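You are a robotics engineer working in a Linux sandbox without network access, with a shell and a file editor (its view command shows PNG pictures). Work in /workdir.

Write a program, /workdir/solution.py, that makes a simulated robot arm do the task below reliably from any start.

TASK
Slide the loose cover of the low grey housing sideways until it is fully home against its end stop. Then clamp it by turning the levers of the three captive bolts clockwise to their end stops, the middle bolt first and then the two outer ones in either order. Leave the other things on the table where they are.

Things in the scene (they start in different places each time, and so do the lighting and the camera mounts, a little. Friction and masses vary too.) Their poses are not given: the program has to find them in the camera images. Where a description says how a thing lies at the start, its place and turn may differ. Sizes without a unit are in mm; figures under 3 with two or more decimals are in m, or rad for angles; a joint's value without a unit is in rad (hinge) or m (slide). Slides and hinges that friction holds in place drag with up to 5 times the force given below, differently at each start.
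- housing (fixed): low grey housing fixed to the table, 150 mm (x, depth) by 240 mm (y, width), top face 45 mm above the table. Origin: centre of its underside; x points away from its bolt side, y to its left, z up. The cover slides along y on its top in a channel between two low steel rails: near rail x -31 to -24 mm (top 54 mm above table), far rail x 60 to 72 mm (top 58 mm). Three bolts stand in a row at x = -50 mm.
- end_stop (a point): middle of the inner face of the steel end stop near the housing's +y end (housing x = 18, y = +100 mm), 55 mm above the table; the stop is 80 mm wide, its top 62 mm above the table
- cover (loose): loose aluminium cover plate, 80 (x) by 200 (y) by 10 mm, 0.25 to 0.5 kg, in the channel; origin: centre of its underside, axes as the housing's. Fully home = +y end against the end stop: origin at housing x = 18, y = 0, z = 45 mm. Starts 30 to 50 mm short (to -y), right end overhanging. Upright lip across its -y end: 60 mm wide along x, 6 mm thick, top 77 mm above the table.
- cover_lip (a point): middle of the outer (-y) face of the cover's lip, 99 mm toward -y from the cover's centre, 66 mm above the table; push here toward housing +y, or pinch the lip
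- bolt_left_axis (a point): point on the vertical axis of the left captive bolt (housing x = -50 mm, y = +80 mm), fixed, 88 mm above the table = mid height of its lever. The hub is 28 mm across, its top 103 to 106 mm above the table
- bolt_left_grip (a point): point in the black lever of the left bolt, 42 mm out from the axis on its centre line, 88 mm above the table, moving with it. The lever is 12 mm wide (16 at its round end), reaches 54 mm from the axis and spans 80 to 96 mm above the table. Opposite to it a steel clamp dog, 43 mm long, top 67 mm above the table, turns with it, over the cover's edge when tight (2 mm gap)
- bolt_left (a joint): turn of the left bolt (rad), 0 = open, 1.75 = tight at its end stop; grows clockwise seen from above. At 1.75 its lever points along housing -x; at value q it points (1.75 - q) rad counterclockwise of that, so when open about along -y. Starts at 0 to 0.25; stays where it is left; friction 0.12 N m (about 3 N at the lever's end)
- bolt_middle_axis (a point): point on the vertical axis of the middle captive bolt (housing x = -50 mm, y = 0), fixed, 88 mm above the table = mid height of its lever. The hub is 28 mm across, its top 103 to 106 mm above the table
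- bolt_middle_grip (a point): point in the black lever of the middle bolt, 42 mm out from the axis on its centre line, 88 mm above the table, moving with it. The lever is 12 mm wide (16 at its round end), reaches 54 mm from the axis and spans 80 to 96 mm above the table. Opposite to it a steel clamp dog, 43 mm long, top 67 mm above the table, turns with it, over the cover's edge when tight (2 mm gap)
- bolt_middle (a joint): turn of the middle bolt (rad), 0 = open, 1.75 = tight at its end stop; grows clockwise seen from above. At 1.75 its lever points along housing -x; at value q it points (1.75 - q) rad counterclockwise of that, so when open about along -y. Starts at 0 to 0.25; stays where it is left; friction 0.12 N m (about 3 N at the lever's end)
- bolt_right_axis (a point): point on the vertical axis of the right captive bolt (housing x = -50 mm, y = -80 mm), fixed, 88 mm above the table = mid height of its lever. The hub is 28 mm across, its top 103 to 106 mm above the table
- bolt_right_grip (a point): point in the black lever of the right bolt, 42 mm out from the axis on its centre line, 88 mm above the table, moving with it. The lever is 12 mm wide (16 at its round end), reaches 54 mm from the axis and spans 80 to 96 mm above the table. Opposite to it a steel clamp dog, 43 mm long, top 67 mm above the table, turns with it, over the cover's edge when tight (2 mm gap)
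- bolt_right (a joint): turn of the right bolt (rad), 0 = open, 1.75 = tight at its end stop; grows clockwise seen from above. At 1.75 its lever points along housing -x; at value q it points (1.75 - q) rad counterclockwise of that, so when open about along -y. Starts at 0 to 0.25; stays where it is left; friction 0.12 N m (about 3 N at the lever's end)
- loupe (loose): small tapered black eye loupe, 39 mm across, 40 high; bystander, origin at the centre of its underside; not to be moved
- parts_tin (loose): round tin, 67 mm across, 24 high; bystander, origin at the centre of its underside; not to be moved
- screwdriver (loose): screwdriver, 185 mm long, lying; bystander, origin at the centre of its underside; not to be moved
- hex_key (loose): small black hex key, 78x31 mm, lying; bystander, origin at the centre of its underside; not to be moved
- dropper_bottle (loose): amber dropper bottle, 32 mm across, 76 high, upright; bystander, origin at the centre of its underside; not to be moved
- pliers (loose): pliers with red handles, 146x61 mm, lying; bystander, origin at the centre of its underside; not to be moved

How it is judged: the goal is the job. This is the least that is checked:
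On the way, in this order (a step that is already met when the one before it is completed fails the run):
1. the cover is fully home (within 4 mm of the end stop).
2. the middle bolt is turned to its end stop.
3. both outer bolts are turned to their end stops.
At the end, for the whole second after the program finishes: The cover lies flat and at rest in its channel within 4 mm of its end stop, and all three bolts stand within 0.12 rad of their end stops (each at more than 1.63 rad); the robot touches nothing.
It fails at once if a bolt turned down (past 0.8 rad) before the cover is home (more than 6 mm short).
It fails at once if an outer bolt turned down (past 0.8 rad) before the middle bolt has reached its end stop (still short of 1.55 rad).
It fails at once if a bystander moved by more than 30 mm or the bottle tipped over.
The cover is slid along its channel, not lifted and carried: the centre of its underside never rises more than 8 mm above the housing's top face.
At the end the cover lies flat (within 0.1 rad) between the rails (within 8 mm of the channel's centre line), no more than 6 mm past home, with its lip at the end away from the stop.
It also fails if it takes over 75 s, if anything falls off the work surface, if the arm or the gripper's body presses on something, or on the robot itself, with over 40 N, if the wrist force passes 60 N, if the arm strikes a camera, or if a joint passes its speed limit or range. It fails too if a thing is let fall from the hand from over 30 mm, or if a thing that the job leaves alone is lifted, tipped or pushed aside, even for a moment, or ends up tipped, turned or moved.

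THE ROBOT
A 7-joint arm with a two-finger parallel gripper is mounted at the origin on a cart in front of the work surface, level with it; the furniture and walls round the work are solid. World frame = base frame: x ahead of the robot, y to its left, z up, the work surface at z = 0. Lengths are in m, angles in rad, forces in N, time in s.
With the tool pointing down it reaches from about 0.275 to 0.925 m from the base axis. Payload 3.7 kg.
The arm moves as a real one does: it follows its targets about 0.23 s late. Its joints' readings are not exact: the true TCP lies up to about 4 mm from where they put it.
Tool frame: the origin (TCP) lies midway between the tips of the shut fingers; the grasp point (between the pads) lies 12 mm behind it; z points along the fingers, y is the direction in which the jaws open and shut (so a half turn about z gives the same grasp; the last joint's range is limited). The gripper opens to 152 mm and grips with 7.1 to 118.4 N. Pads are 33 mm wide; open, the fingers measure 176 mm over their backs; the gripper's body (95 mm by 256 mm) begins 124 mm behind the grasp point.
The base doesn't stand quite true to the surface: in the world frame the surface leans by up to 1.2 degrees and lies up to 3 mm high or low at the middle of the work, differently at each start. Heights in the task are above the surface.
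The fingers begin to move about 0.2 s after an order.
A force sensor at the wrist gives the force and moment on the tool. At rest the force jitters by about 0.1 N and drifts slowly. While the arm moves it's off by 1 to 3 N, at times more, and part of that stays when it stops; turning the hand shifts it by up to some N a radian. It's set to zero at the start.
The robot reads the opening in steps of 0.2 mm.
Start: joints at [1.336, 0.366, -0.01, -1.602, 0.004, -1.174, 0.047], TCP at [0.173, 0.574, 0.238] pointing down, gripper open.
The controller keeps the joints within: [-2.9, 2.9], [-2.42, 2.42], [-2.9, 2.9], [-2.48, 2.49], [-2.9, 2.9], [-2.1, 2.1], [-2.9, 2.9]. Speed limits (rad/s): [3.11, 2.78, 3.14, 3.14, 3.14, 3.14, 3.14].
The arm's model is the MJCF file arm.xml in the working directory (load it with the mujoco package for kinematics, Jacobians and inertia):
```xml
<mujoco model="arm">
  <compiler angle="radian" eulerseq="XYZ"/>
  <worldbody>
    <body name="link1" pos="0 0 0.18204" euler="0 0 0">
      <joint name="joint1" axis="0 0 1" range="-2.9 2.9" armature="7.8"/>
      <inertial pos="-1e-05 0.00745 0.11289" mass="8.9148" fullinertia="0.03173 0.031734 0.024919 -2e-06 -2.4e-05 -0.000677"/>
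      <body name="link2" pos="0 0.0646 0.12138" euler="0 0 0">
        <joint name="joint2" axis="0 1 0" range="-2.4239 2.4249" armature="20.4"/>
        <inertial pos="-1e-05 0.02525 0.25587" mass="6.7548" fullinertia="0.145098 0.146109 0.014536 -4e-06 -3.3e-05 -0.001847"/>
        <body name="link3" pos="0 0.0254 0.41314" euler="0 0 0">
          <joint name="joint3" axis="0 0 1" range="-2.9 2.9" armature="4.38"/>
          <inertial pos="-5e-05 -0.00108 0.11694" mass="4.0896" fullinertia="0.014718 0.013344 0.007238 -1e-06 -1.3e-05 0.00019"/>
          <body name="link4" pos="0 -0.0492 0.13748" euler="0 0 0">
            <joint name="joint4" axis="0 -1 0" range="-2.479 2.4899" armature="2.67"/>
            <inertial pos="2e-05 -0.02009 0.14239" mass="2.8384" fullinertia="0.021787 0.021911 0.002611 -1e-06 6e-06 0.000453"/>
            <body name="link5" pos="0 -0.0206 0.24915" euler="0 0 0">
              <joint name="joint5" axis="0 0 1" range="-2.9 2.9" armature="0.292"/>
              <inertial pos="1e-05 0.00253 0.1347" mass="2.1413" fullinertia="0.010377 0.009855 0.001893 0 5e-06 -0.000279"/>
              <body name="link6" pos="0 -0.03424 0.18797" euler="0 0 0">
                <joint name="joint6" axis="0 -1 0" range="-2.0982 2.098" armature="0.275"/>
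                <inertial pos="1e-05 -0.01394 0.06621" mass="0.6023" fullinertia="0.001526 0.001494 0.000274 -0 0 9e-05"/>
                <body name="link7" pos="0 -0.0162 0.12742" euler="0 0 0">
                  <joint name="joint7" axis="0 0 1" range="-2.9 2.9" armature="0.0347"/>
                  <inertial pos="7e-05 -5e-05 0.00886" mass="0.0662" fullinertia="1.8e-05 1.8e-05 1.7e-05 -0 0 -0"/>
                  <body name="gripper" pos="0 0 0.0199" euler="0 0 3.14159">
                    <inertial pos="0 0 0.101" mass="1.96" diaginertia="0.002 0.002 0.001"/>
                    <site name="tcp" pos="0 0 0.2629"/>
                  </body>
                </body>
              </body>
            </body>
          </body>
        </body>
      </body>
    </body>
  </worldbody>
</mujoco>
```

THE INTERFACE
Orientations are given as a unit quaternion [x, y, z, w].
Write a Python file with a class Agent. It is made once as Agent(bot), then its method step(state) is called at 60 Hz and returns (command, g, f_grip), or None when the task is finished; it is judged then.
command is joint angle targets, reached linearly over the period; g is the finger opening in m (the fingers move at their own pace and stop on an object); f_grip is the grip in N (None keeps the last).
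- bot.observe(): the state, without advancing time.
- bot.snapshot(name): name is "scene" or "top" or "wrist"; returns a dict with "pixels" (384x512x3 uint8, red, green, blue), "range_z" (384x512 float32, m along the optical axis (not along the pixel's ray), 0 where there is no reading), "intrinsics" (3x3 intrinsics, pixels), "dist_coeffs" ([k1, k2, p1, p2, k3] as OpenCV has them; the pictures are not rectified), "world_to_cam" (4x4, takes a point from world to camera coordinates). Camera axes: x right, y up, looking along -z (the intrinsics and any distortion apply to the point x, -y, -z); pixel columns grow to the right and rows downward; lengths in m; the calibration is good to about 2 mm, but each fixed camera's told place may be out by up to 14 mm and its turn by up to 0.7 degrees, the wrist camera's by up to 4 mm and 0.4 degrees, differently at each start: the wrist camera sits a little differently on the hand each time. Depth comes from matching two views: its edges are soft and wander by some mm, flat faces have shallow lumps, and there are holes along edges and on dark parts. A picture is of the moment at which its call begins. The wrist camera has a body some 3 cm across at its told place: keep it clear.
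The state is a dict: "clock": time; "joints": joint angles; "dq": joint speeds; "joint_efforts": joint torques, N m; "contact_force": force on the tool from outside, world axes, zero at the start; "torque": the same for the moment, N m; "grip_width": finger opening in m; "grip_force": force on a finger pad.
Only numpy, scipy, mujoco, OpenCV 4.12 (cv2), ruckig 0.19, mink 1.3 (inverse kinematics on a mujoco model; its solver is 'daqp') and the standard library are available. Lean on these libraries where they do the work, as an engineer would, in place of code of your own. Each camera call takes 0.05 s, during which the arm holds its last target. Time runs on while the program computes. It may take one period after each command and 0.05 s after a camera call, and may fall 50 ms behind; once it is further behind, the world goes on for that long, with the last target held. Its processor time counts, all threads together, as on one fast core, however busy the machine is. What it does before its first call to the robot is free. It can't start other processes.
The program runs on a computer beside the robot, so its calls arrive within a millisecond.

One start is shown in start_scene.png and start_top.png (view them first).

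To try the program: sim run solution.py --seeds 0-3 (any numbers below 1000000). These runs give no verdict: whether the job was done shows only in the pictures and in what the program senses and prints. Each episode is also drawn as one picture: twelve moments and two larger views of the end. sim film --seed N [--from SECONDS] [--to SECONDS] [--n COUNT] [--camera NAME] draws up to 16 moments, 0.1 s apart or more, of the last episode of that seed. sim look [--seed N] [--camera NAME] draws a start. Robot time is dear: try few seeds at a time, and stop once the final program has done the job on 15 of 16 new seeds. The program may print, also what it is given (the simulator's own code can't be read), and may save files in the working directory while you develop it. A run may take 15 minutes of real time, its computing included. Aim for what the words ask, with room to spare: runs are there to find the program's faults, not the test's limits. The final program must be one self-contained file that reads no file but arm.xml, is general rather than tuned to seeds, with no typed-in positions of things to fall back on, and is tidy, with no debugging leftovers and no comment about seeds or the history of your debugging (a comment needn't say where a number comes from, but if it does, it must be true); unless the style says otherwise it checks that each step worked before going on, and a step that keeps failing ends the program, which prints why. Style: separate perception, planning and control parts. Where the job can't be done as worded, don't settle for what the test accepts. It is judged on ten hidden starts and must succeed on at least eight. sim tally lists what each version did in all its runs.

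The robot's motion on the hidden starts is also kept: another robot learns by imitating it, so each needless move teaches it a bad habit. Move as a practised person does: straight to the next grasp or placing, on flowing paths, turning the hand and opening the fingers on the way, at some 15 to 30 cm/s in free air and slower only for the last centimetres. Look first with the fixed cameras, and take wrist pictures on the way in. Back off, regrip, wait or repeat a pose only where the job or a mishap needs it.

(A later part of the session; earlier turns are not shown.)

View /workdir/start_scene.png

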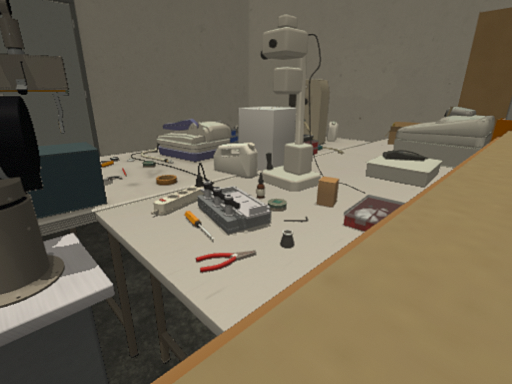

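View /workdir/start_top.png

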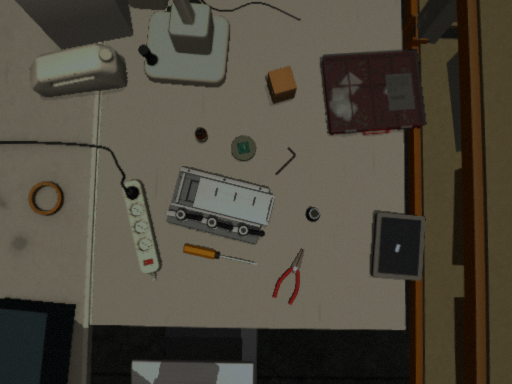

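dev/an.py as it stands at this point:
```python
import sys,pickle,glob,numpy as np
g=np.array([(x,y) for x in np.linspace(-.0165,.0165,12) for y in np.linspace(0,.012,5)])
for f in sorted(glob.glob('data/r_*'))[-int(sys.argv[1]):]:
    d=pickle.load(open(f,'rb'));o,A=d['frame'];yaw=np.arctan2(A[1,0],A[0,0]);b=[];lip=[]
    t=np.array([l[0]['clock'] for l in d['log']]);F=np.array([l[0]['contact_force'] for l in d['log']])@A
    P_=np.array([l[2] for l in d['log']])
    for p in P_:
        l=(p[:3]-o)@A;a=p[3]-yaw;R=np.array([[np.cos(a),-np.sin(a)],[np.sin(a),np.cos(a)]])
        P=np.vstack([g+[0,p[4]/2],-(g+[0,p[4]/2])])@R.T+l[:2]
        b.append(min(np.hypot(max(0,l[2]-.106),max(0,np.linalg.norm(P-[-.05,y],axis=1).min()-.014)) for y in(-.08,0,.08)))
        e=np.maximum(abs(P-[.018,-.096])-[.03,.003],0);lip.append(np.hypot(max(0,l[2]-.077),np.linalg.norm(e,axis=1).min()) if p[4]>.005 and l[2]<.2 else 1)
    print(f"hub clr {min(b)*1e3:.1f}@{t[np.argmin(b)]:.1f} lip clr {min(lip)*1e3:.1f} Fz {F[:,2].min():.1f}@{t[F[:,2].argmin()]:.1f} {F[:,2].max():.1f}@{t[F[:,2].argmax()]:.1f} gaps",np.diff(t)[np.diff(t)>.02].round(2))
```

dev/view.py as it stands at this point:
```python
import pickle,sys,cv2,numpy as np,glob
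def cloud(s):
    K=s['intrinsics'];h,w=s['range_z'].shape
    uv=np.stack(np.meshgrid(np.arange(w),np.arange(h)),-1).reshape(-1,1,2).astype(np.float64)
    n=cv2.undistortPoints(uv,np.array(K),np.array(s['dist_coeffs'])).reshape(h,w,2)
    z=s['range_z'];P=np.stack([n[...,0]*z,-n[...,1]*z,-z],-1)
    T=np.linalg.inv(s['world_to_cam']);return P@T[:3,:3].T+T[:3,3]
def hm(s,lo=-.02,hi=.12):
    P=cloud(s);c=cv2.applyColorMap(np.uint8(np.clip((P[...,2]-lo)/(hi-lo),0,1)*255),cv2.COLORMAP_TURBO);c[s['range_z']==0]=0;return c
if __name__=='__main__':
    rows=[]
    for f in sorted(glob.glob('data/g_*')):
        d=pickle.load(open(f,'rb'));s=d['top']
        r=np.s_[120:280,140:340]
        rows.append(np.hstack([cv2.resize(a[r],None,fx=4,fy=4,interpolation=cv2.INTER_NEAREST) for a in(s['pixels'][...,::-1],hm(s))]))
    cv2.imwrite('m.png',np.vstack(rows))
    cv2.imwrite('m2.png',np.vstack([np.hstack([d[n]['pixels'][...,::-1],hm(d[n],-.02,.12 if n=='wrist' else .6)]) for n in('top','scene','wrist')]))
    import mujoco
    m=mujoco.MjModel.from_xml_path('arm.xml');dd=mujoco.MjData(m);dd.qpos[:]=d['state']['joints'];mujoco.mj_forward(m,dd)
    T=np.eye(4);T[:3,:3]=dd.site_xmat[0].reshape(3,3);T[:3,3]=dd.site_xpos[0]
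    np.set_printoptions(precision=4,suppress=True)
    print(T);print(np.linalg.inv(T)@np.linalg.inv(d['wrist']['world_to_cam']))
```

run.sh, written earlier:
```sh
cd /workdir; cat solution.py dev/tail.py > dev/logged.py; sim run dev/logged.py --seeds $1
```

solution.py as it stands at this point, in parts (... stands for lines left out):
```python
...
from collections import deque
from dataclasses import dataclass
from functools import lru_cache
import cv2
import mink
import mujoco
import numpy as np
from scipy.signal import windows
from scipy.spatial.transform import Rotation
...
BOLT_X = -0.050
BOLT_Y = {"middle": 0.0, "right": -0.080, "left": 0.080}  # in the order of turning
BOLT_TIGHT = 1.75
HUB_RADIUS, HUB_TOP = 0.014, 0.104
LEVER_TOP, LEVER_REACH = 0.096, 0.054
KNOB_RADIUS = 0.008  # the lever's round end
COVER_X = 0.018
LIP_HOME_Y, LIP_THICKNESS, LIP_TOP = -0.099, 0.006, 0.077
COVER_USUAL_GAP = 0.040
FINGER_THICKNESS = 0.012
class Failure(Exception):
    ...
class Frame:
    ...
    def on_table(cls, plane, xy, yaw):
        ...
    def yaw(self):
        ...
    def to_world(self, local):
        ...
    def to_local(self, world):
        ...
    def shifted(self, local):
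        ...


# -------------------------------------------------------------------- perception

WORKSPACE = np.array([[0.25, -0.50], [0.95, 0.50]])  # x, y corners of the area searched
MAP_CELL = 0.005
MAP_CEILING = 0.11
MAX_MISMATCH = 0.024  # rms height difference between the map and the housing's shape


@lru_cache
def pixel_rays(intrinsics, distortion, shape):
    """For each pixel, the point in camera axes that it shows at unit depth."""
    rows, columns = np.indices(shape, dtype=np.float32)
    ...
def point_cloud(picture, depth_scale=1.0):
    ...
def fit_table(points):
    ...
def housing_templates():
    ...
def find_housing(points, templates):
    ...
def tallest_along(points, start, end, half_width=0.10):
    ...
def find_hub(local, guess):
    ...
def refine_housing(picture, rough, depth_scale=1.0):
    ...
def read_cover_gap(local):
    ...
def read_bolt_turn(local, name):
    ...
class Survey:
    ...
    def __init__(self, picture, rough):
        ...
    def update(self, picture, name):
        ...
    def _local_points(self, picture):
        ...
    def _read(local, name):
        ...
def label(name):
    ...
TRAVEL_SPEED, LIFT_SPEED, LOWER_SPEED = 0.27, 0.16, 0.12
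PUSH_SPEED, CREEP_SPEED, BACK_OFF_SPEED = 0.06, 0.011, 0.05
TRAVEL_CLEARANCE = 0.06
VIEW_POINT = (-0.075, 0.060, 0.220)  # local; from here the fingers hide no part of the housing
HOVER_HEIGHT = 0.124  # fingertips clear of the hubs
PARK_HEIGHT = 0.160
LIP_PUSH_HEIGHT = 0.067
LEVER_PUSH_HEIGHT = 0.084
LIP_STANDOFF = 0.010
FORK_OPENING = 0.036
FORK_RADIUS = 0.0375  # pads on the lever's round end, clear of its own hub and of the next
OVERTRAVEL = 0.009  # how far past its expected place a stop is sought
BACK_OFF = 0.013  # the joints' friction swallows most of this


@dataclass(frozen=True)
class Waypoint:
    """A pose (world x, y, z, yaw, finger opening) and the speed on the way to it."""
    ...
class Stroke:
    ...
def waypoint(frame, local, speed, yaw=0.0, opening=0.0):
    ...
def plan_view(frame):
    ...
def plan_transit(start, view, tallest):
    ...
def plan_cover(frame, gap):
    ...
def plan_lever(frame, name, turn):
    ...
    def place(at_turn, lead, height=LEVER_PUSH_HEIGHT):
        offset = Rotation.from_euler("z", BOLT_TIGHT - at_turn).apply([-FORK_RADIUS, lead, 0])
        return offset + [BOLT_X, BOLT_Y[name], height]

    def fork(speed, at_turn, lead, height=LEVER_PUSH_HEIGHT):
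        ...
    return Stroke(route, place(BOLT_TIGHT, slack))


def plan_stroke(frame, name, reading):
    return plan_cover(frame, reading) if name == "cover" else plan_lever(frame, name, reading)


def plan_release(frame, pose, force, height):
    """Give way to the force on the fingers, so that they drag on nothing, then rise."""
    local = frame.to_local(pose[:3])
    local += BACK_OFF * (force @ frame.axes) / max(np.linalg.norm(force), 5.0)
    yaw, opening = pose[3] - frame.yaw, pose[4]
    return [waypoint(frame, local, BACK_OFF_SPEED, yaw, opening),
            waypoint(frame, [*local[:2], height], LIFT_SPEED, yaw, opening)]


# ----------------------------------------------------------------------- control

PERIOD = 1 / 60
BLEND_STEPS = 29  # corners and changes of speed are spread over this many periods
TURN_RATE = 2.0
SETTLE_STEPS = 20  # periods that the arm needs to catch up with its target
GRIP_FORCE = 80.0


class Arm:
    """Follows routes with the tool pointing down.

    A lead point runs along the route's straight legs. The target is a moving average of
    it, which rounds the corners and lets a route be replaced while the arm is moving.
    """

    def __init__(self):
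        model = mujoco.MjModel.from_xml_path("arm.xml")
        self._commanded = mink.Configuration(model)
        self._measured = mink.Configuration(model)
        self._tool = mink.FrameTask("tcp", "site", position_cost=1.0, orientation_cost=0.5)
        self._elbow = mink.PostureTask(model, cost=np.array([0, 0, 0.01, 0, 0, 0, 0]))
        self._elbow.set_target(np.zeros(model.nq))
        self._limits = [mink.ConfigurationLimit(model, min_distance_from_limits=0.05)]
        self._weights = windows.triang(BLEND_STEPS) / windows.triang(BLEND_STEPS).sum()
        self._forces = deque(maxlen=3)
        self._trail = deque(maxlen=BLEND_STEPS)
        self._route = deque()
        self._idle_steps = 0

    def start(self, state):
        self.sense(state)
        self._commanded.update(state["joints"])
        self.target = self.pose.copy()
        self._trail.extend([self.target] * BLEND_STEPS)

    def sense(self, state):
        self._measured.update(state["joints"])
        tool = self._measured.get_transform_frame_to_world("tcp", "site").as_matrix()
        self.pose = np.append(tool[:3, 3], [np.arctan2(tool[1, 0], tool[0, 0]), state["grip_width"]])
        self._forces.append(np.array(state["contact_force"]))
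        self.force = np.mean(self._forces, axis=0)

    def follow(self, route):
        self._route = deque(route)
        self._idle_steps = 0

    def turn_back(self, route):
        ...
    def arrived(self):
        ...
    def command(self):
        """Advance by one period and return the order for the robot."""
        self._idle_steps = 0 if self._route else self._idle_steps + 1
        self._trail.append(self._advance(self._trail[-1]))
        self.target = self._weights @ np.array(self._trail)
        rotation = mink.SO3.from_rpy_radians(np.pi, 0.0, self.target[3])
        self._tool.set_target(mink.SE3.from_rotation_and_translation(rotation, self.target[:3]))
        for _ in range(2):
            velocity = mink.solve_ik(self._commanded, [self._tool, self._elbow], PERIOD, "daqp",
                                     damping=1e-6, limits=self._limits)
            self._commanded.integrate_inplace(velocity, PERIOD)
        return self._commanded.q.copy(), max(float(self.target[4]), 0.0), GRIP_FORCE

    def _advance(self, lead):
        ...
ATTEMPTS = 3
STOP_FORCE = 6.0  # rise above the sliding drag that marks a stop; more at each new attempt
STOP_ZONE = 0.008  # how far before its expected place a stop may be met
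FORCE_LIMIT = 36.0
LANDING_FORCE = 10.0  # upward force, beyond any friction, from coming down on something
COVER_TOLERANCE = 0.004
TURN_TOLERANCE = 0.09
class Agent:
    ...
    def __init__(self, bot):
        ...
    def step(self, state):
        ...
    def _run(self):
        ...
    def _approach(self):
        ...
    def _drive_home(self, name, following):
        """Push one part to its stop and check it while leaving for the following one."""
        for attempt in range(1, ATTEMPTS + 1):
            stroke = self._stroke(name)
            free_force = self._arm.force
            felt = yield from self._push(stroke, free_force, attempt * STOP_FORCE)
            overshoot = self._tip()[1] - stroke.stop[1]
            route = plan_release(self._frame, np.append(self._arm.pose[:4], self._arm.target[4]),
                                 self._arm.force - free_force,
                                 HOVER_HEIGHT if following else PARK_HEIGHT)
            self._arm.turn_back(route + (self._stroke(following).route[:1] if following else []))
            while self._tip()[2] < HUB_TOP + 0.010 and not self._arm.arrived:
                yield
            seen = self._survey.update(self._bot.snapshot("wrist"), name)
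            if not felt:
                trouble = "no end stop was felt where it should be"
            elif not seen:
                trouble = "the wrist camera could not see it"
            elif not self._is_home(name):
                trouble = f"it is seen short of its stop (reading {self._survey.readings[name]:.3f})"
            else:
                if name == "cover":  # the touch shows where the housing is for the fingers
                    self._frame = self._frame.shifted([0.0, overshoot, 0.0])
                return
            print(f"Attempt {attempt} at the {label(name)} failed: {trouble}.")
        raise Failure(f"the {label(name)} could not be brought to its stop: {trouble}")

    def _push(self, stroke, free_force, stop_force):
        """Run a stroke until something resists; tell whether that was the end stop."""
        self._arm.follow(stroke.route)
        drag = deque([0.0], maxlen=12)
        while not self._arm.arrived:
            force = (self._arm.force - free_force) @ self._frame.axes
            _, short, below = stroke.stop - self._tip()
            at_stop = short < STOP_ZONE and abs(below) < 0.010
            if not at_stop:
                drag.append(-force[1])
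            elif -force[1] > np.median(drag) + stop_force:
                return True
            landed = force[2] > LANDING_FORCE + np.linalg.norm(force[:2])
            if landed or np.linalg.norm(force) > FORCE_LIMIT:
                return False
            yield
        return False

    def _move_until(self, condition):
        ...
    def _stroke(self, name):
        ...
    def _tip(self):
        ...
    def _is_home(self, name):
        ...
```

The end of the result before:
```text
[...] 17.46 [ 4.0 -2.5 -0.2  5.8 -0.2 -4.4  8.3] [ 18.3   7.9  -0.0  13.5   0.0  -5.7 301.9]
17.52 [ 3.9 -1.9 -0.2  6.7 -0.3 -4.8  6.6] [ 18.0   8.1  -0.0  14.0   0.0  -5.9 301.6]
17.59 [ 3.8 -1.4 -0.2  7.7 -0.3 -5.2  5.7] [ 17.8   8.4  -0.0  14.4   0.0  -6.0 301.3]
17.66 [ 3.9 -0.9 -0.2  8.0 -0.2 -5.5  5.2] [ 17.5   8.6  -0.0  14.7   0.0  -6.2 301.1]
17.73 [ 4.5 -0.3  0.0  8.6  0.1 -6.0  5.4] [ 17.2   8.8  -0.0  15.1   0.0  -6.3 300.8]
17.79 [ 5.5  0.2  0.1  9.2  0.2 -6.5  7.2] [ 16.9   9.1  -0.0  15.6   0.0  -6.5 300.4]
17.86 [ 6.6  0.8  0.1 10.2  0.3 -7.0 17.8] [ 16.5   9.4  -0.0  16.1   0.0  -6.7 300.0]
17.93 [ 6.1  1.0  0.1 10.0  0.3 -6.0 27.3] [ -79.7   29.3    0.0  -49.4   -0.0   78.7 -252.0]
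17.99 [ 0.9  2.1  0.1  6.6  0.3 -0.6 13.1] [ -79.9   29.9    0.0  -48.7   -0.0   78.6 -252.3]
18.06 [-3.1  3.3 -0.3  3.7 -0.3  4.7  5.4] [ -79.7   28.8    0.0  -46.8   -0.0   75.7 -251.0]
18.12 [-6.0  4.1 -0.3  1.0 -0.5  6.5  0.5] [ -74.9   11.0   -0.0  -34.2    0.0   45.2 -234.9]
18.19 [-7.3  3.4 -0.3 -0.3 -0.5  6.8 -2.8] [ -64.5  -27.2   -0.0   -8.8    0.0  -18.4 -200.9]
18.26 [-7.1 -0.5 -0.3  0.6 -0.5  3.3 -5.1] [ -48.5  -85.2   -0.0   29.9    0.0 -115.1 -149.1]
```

```bash
cd /workdir; cat > dev/idf.py <<'E'
import pickle,glob,numpy as np,cv2,sys
np.set_printoptions(precision=2,suppress=True,linewidth=200)
im=np.full((1200,1600,3),255,np.uint8)
for f in sorted(glob.glob('data/r_*'))[-4:]:
    L=pickle.load(open(f,'rb'))['log'];t=np.array([l[0]['clock'] for l in L]);t[0]=t[1]-1/60
    q=np.array([l[0]['joints'] for l in L]);c=np.array([l[1] for l in L]);F=np.array([np.linalg.norm(l[0]['contact_force']) for l in L])
    for j in(0,1,3,5,6):
        best=[]
        for dead in np.arange(.1,.22,.01):
          for tau in np.arange(.02,.14,.02):
            tt=np.arange(t[0],t[-1],1/60);r=np.interp(tt-dead,t+1/60,c[:,j])
            from scipy.signal import lfilter
            a=1-np.exp(-1/60/tau);r=lfilter([a],[1,a-1],r-r[0])+r[0];v=np.gradient(r,tt)
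            e=r-np.interp(tt,t,q[:,j]);k=(np.interp(tt,t,F)<4)
            X=np.c_[np.tanh(v/.01),np.ones(len(v))];w=np.linalg.lstsq(X[k],e[k],rcond=None)[0];best.append((np.std(e[k]-X[k]@w),dead,tau,w[0],w[1],e,v,tt))
        b=min(best,key=lambda b:b[0]);print(j,np.array(b[:5])*[1e3,1,1,1e3,1e3],end=' | ')
        if j in(0,1,3):
            y0={0:200,1:600,3:1000}[j]
            if f==sorted(glob.glob('data/r_*'))[-3]:
                cv2.line(im,(0,y0),(1600,y0),(0,0,0));cv2.polylines(im,[np.int32(np.c_[b[7]*78,y0-b[5]*1.2e4])],0,(0,0,255));cv2.polylines(im,[np.int32(np.c_[b[7]*78,y0-b[6]*500])],0,(255,0,0))
    print()
cv2.imwrite('m.png',im)
E
python dev/idf.py
```

View /workdir/m.png

```text
0 [4.39 0.1  0.12 5.26 0.36] | 1 [4.51 0.17 0.08 2.23 2.7 ] | 3 [3.68 0.13 0.12 2.73 2.23] | 5 [ 3.1   0.12  0.12  2.64 -0.07] | 6 [ 4.04  0.11  0.12  1.6  -0.94] | 
0 [3.72 0.11 0.12 3.39 2.39] | 1 [3.92 0.17 0.08 2.37 3.76] | 3 [3.89 0.13 0.12 2.08 1.15] | 5 [2.23 0.12 0.12 2.03 1.12] | 6 [ 3.5   0.11  0.12  1.03 -0.89] | 
0 [3.49 0.12 0.1  5.11 0.98] | 1 [3.85 0.19 0.08 0.1  2.31] | 3 [3.61 0.13 0.12 2.38 1.18] | 5 [2.02 0.12 0.12 1.44 0.35] | 6 [ 3.67  0.11  0.12  1.08 -0.45] | 
0 [3.63 0.12 0.1  5.65 1.29] | 1 [4.5  0.17 0.08 1.85 3.38] | 3 [3.75 0.14 0.1  2.88 0.8 ] | 5 [2.33 0.12 0.12 2.5  1.68] | 6 [ 3.49  0.11  0.12  0.8  -0.7 ] |
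```

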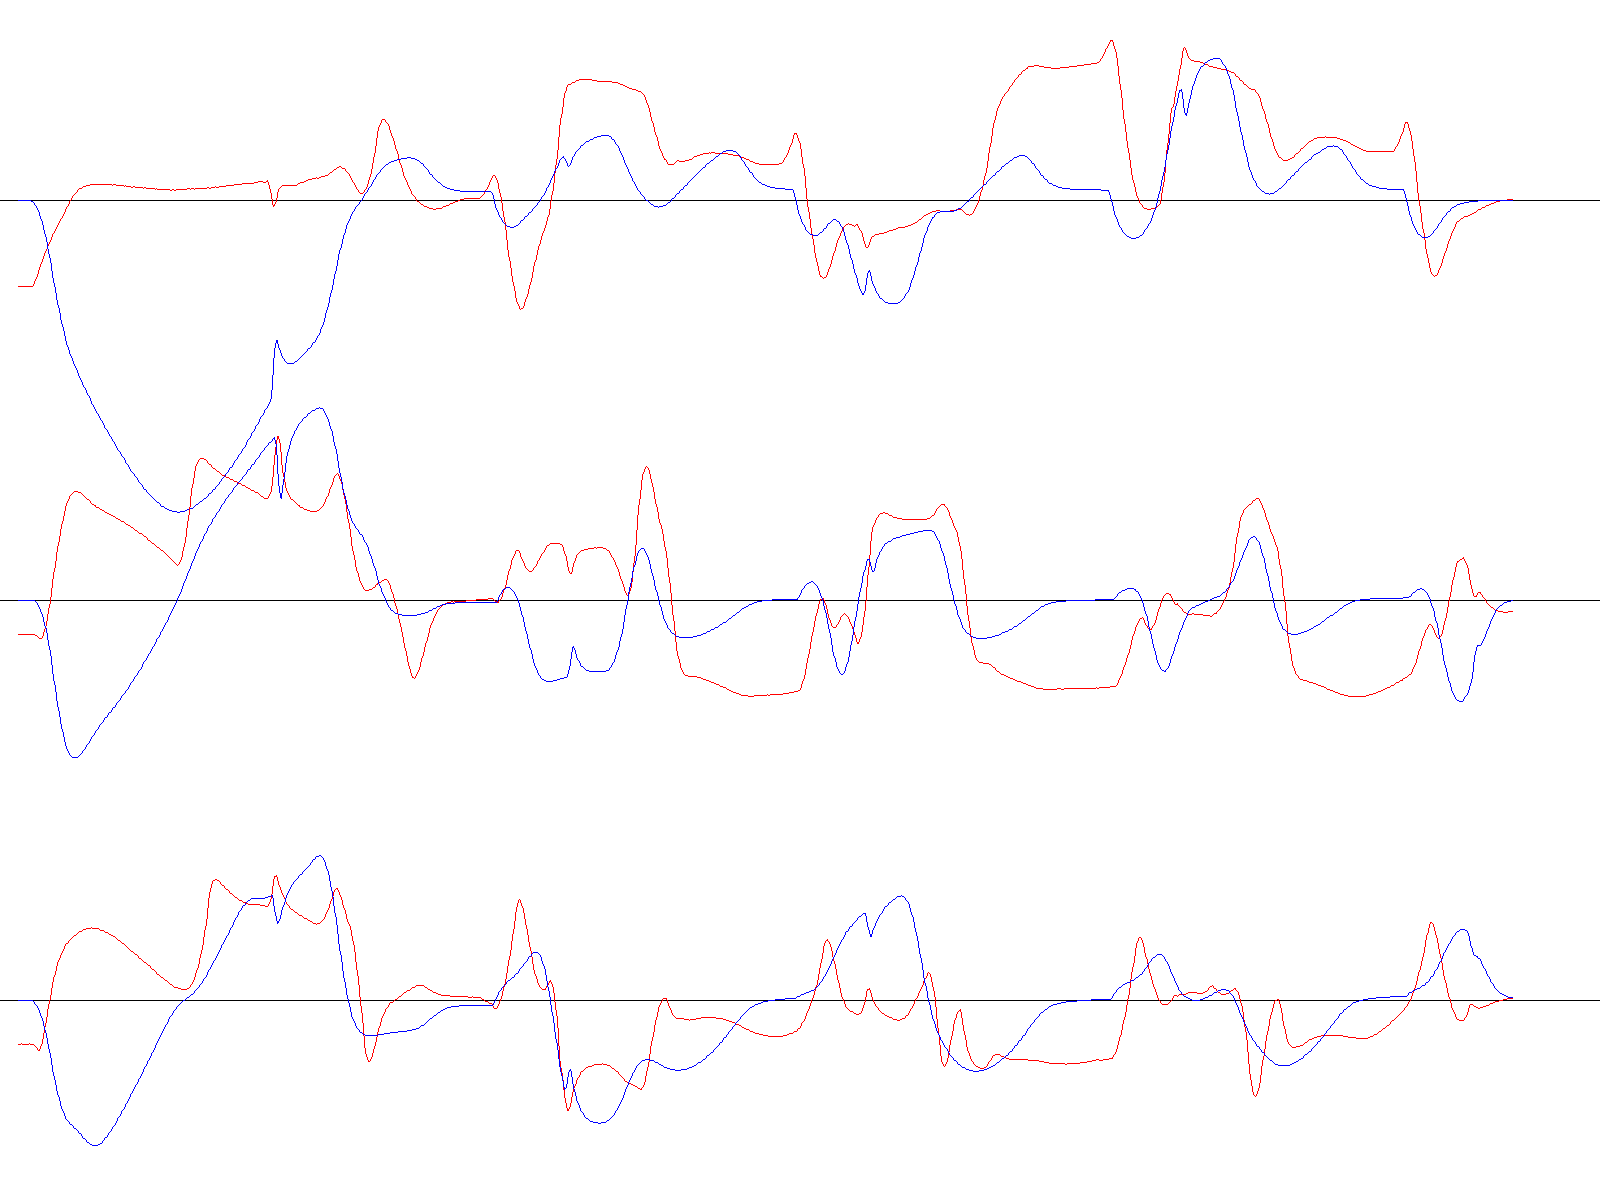

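```bash
cd /workdir; python - <<'E'
s=open('solution.py').read()
def R(a,b):
    global s
    assert s.count(a)==1,a
    s=s.replace(a,b)
R("FORK_RADIUS = 0.0375  # pads on the lever's round end, clear of its own hub and of the next\n",
"ENTRY_RADIUS = 0.035  # astride the lever, the fingers clear its own hub and the next alike\nSWING_RADIUS = 0.0375  # the same with one pad on the lever's round end\n")
R("""        offset = Rotation.from_euler("z", BOLT_TIGHT - at_turn).apply([-FORK_RADIUS, lead, 0])
""","""        radius = SWING_RADIUS if lead else ENTRY_RADIUS
        offset = Rotation.from_euler("z", BOLT_TIGHT - at_turn).apply([-radius, lead, 0])
""")
R('''def plan_release(frame, pose, force, height):
    """Give way to the force on the fingers, so that they drag on nothing, then rise."""
    local = frame.to_local(pose[:3])
    local += BACK_OFF * (force @ frame.axes) / max(np.linalg.norm(force), 5.0)
''','''def plan_release(frame, pose, away, height):
    """Ease off in the local direction away, so that the fingers drag on nothing, then rise."""
    local = frame.to_local(pose[:3]) + BACK_OFF * np.asarray(away)
''')
R('''            route = plan_release(self._frame, np.append(self._arm.pose[:4], self._arm.target[4]),
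                                 self._arm.force - free_force,
                                 HOVER_HEIGHT if following else PARK_HEIGHT)
''','''            force = (self._arm.force - free_force) @ self._frame.axes
            away = [0.0, -1.0, 0.0] if felt else force / max(np.linalg.norm(force), STOP_FORCE)
            route = plan_release(self._frame, np.append(self._arm.pose[:4], self._arm.target[4]),
                                 away, HOVER_HEIGHT if following else PARK_HEIGHT)
''')
R("GRIP_FORCE = 80.0\n","""LAG_WINDOW = (7, 20)  # the joints stand at the mean of the targets given this many periods ago
TRIM_GAIN, TRIM_LIMIT, TRIM_SMOOTHING = 0.8, 0.010, 0.2
GRIP_FORCE = 80.0
""")
R("""rounds the corners and lets a route be replaced while the arm is moving.
""","""rounds the corners and lets a route be replaced while the arm is moving.
    A small trim on the joint targets makes up for what friction holds the joints back.
""")
R("""        self._route = deque()
        self._idle_steps = 0

    def start(self, state):
        self.sense(state)
        self._commanded.update(state["joints"])
""","""        self._route = deque()
        self._idle_steps = 0
        self._past_joints = deque(maxlen=LAG_WINDOW[1])
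        self._trim = np.zeros(model.nq)

    def start(self, state):
        self._commanded.update(state["joints"])
        self._past_joints.extend([self._commanded.q.copy()] * LAG_WINDOW[1])
        self._clock = state["clock"]
        self.sense(state)
""")
R("""        self.force = np.mean(self._forces, axis=0)
""","""        self.force = np.mean(self._forces, axis=0)
        periods, self._clock = round((state["clock"] - self._clock) / PERIOD), state["clock"]
        self._past_joints.extend([self._commanded.q.copy()] * periods)
        due = np.array(self._past_joints)[:-LAG_WINDOW[0]].mean(axis=0)
        behind = np.clip(due - state["joints"], -TRIM_LIMIT, TRIM_LIMIT)
        self._trim += TRIM_SMOOTHING * (TRIM_GAIN * behind - self._trim)
""")
R("return self._commanded.q.copy(), max","return self._commanded.q + self._trim, max")
open('solution.py','w').write(s)
E
cat >> dev/an.py <<'E'
    T_=np.array([l[3] for l in d['log']]);tt=np.arange(t[1],t[-1],1/60);Ti=np.array([np.interp(tt,t,T_[:,k]) for k in range(3)]).T;Pi=np.array([np.interp(tt,t,P_[:,k]) for k in range(3)]).T
    E=np.array([Pi[i]-Ti[i-20:i-7].mean(0) for i in range(270,len(tt))])@A*1e3;print('    track rms',np.sqrt((E**2).mean(0)).round(1),'max',abs(E).max(0).round(1))
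E
python dev/an.py 3; bash dev/run.sh 2-3; python dev/an.py 2
```

```text
hub clr 3.6@8.3 lip clr 15.5 Fz -3.8@10.2 10.8@12.5 gaps [0.26 0.07 0.07 0.07 0.07 0.07]
    track rms [2.3 4.1 3.2] max [ 7.   8.4 10.8]
hub clr 6.2@8.6 lip clr 19.7 Fz -16.8@10.1 13.3@18.2 gaps [0.26 0.07 0.07 0.07 0.07 0.07]
    track rms [2.7 4.  3.1] max [6.8 8.1 9.2]
hub clr 6.5@16.9 lip clr 14.9 Fz -18.4@17.8 15.2@18.0 gaps [0.24 0.07 0.07 0.07 0.07 0.07]
    track rms [2.8 3.3 2.8] max [7.8 7.2 9.8]
seed 2: ran (20.01 s, 0.17 s of it while the program computed)
  peaks (forces smoothed over 0.04 s; joint_speed as a share of its limit): {'wrist_N': 31.37, 'joint_speed': 0.71}
  printed:
    survey [ 0.5469 -0.0871 -0.0036] -0.258 scale 1.008 {'cover': 0.0345, 'middle': 0.1802, 'right': 0.1284, 'left': 0.0616}
       push t=6.09 True tip-stop mm [0.4 1.  0.7] F [-0.1 -7.3  0.7]
       seen cover -0.0004
       push t=9.69 True tip-stop mm [-1.2 -1.  -1.6] F [ 8.9 -9.3 -2.9]
       seen middle 1.749
       push t=13.39 True tip-stop mm [ 1.4 -1.6 -1.1] F [ 10.3 -14.7  -1.8]
       seen right 1.7467
       push t=17.21 True tip-stop mm [-1.8 -0.7 -0.3] F [  1.6  -8.6 -10.4]
       seen left 1.749
    Done: the cover is home and all three bolts are at their stops.
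seed 3: ran (20.22 s, 0.17 s of it while the program computed)
  peaks (forces smoothed over 0.04 s; joint_speed as a share of its limit): {'wrist_N': 24.19, 'joint_speed': 0.69}
  printed:
    survey [ 0.5989 -0.0868 -0.0049] 0.043 scale 1.0161 {'cover': 0.0413, 'middle': 0.0309, 'right': 0.1028, 'left': 0.1915}
       push t=6.17 True tip-stop mm [-0.1 -0.7 -0.3] F [-1.4 -7.1  5.5]
       seen cover 0.0003
       push t=9.99 True tip-stop mm [ 0.4 -0.6 -1.7] F [  3.7 -10.4  -2.4]
       seen middle 1.7578
       push t=13.82 True tip-stop mm [ 0.8 -1.3 -1.5] F [  0.1 -18.9   0.2]
       seen right 1.7484
       push t=17.44 True tip-stop mm [ 0.6 -0.1 -1.9] F [  9.5 -10.6  -3. ]
       seen left 1.737
    Done: the cover is home and all three bolts are at their stops.
seed 2 drawn, picture: /workdir/pics/film_9_2.png
seed 3 drawn, picture: /workdir/pics/film_9_3.png
2 run
hub clr 7.3@8.9 lip clr 14.7 Fz -11.9@12.5 11.2@6.3 gaps [0.24 0.07 0.07 0.07 0.07 0.07]
    track rms [1.8 2.6 2.4] max [5.8 7.8 8.8]
hub clr 6.8@16.5 lip clr 14.6 Fz -10.8@17.2 10.9@12.0 gaps [0.24 0.07 0.07 0.07 0.07 0.07]
    track rms [2.1 2.3 2.2] max [7.7 5.7 8. ]
```

```bash
cd /workdir; cat > dev/pl.py <<'E'
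import pickle,glob,numpy as np,cv2,sys
d=pickle.load(open(sorted(glob.glob('data/r_*'))[int(sys.argv[1])],'rb'));o,A=d['frame'];L=d['log']
t=np.array([l[0]['clock'] for l in L]);P=(np.array([l[2][:3] for l in L])-o)@A*1e3;F=np.array([l[0]['contact_force'] for l in L])@A
im=np.full((1200,1500,3),255,np.uint8);pl=lambda x,y,c:cv2.polylines(im,[np.int32(np.c_[x,y])],0,c,1,cv2.LINE_AA)
pl(350-P[:,1]*2,150-P[:,0]*2,(0,0,0));pl(1100-P[:,1]*2,520-P[:,2]*2,(0,0,0))
for y in(-80,0,80): cv2.circle(im,(350-2*y,250),28,(0,0,255));cv2.rectangle(im,(1100-2*y-28,520-212),(1100-2*y+28,520-160),(0,0,255))
v=np.linalg.norm(np.gradient(P,t,axis=0),axis=1);pl(t*70,800-v,(0,0,0));pl([0,1500],[800,800],(200,200,200));pl([0,1500],[600,600],(200,200,200))
for k,c in enumerate([(0,0,255),(0,160,0),(255,0,0)]): pl(t*70,980-F[:,k]*6,c)
cv2.imwrite('m.png',im)
E
python dev/pl.py -2
```

View /workdir/m.png

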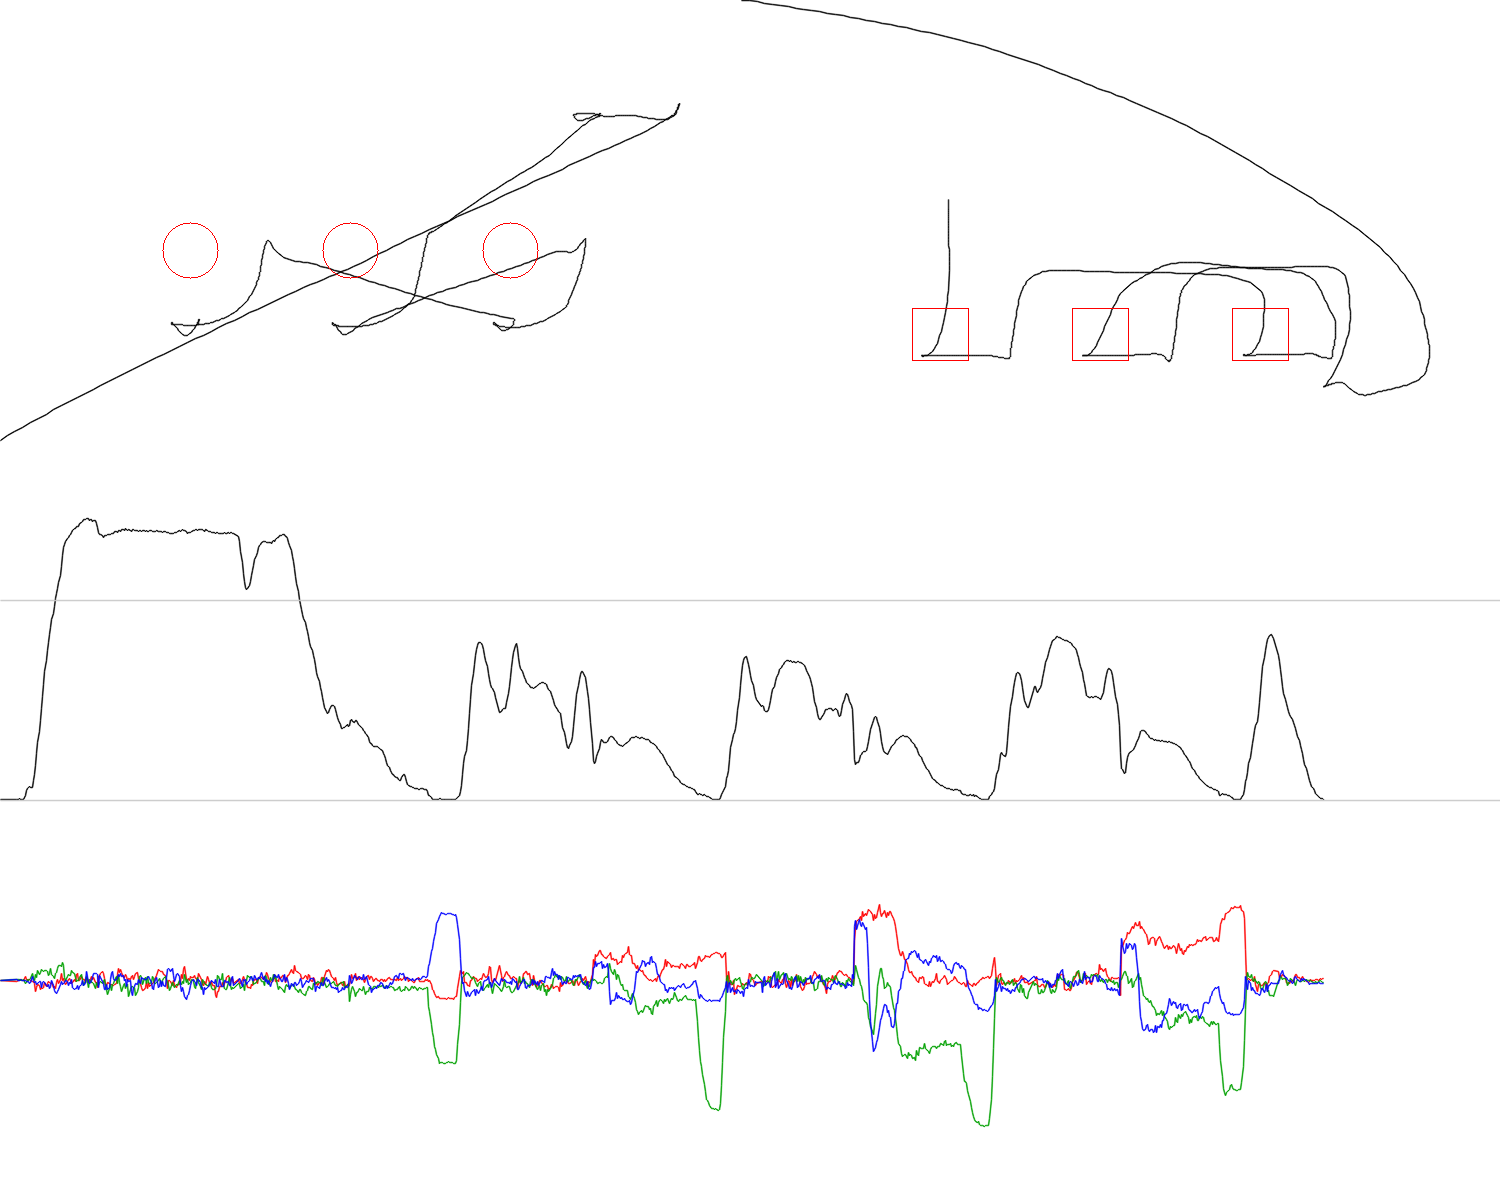

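```bash
cd /workdir; sed -i 's/^MAX_MISMATCH = 0.024/MAX_MISMATCH = 0.028/' solution.py; cat > dev/mg.py <<'E'
import sys;sys.path.insert(0,'.')
import solution as S
from solution import *
import pickle,glob,builtins
T=housing_templates()
def spy(m,*a):
    if not a and isinstance(m,list):
        b=builtins.min(m);o=builtins.min(x for x in m if np.cos(x[1]-b[1])<.8 or np.hypot(x[2]-b[2],x[3]-b[3])>10);print(f'best {b[0]**.5*1e3:.1f} other {o[0]**.5*1e3:.1f}',end=' ')
    return builtins.min(m,*a)
S.min=spy
ims=[]
for f in sorted(glob.glob('data/r_*')):
    d=pickle.load(open(f,'rb'));r=find_housing(point_cloud(d['pics'][0][2]),T);s=Survey(d['pics'][1][2],r);print('rough err',(r.to_local(s.frame.origin)*1e3).round(0),round(s.frame.yaw-r.yaw,3))
sys.path.insert(0,'dev');from view import hm
P=[p[2] for p in d['pics'][1:]]
cv2.imwrite('m.png',np.vstack([np.hstack([p['pixels'][:300,:,::-1] for p in P[:3]]),np.hstack([hm(p)[:300] for p in P[:3]]),np.hstack([P[3]['pixels'][:300,:,::-1],P[4]['pixels'][:300,:,::-1],hm(P[4])[:300]])]))
E
python dev/mg.py
cat solution.py > dev/fault.py; cat >> dev/fault.py <<'E'

_S=Survey.__init__;_n={'s':0}
def _i(s,p,r):
    _n['s']+=1
    if _n['s']==1: raise Failure('injected')
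    _S(s,p,r)
Survey.__init__=_i
_P=Agent._push
def _p(s,stroke,ff,sf):
    _n['p']=_n.get('p',0)+1
    g=_P(s,stroke,ff,sf)
    while True:
        if _n['p'] in(1,3):
            _,sh,b=stroke.stop-s._tip()
            if abs(b)<.008 and sh<.022: return True
        try: next(g)
        except StopIteration as e: return e.value
        yield
Agent._push=_p
E
cat dev/tail.py >> dev/fault.py; sim run dev/fault.py --seeds 5; python dev/an.py 1
```

View /workdir/m.png

```text
best 18.3 other 22.9 rough err [  4. -19.   3.] -0.016
best 16.8 other 22.2 rough err [  2.  10. -14.] -0.032
best 17.3 other 22.8 rough err [10. -4.  7.] 0.022
best 15.8 other 21.6 rough err [-10.  -3. -15.] 0.022
best 16.8 other 22.2 rough err [  2.  11. -16.] -0.027
best 15.8 other 21.6 rough err [-10.  -3. -16.] 0.021
seed 5: ran (27.02 s, 0.17 s of it while the program computed)
  peaks (forces smoothed over 0.04 s; joint_speed as a share of its limit): {'wrist_N': 30.19, 'joint_speed': 0.69}
  printed:
    Looking again: injected.
    survey [ 0.5359 -0.1529 -0.0063] -0.142 scale 1.01 {'cover': 0.0418, 'middle': 0.2349, 'right': 0.1548, 'left': 0.0177}
       push t=7.04 True tip-stop mm [ -0.4 -21.1  -4.1] F [ 0.  -0.5 -0. ]
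    Attempt 1 at the cover failed: it is seen short of its stop (reading 0.014).
       push t=10.78 True tip-stop mm [0.3 1.5 0.5] F [ -2.8 -12.4   8.3]
       seen cover -0.0013
       push t=13.66 True tip-stop mm [ -0.3 -21.3  -1.2] F [-1.2 -7.8  2.8]
    Attempt 1 at the middle bolt failed: it is seen short of its stop (reading 1.422).
       push t=16.82 True tip-stop mm [ 1.  -1.1 -0.7] F [  3.5 -19.1   3.4]
       seen middle 1.75
       push t=20.41 True tip-stop mm [-0.5 -1.8 -1.6] F [  0.1 -13.5   1.9]
       seen right 1.747
       push t=24.21 True tip-stop mm [-1.6 -0.9 -1.8] F [  3.6 -16.8   3.4]
       seen left 1.7431
    Done: the cover is home and all three bolts are at their stops.
seed 5 drawn, picture: /workdir/pics/film_10_5.png
1 run
hub clr 5.6@22.7 lip clr 15.7 Fz -11.7@22.9 13.8@11.0 gaps [0.24 0.07 0.07 0.07 0.07 0.07 0.07 0.07 0.07]
    track rms [1.9 2.6 2.3] max [6.8 7.8 8.2]
```

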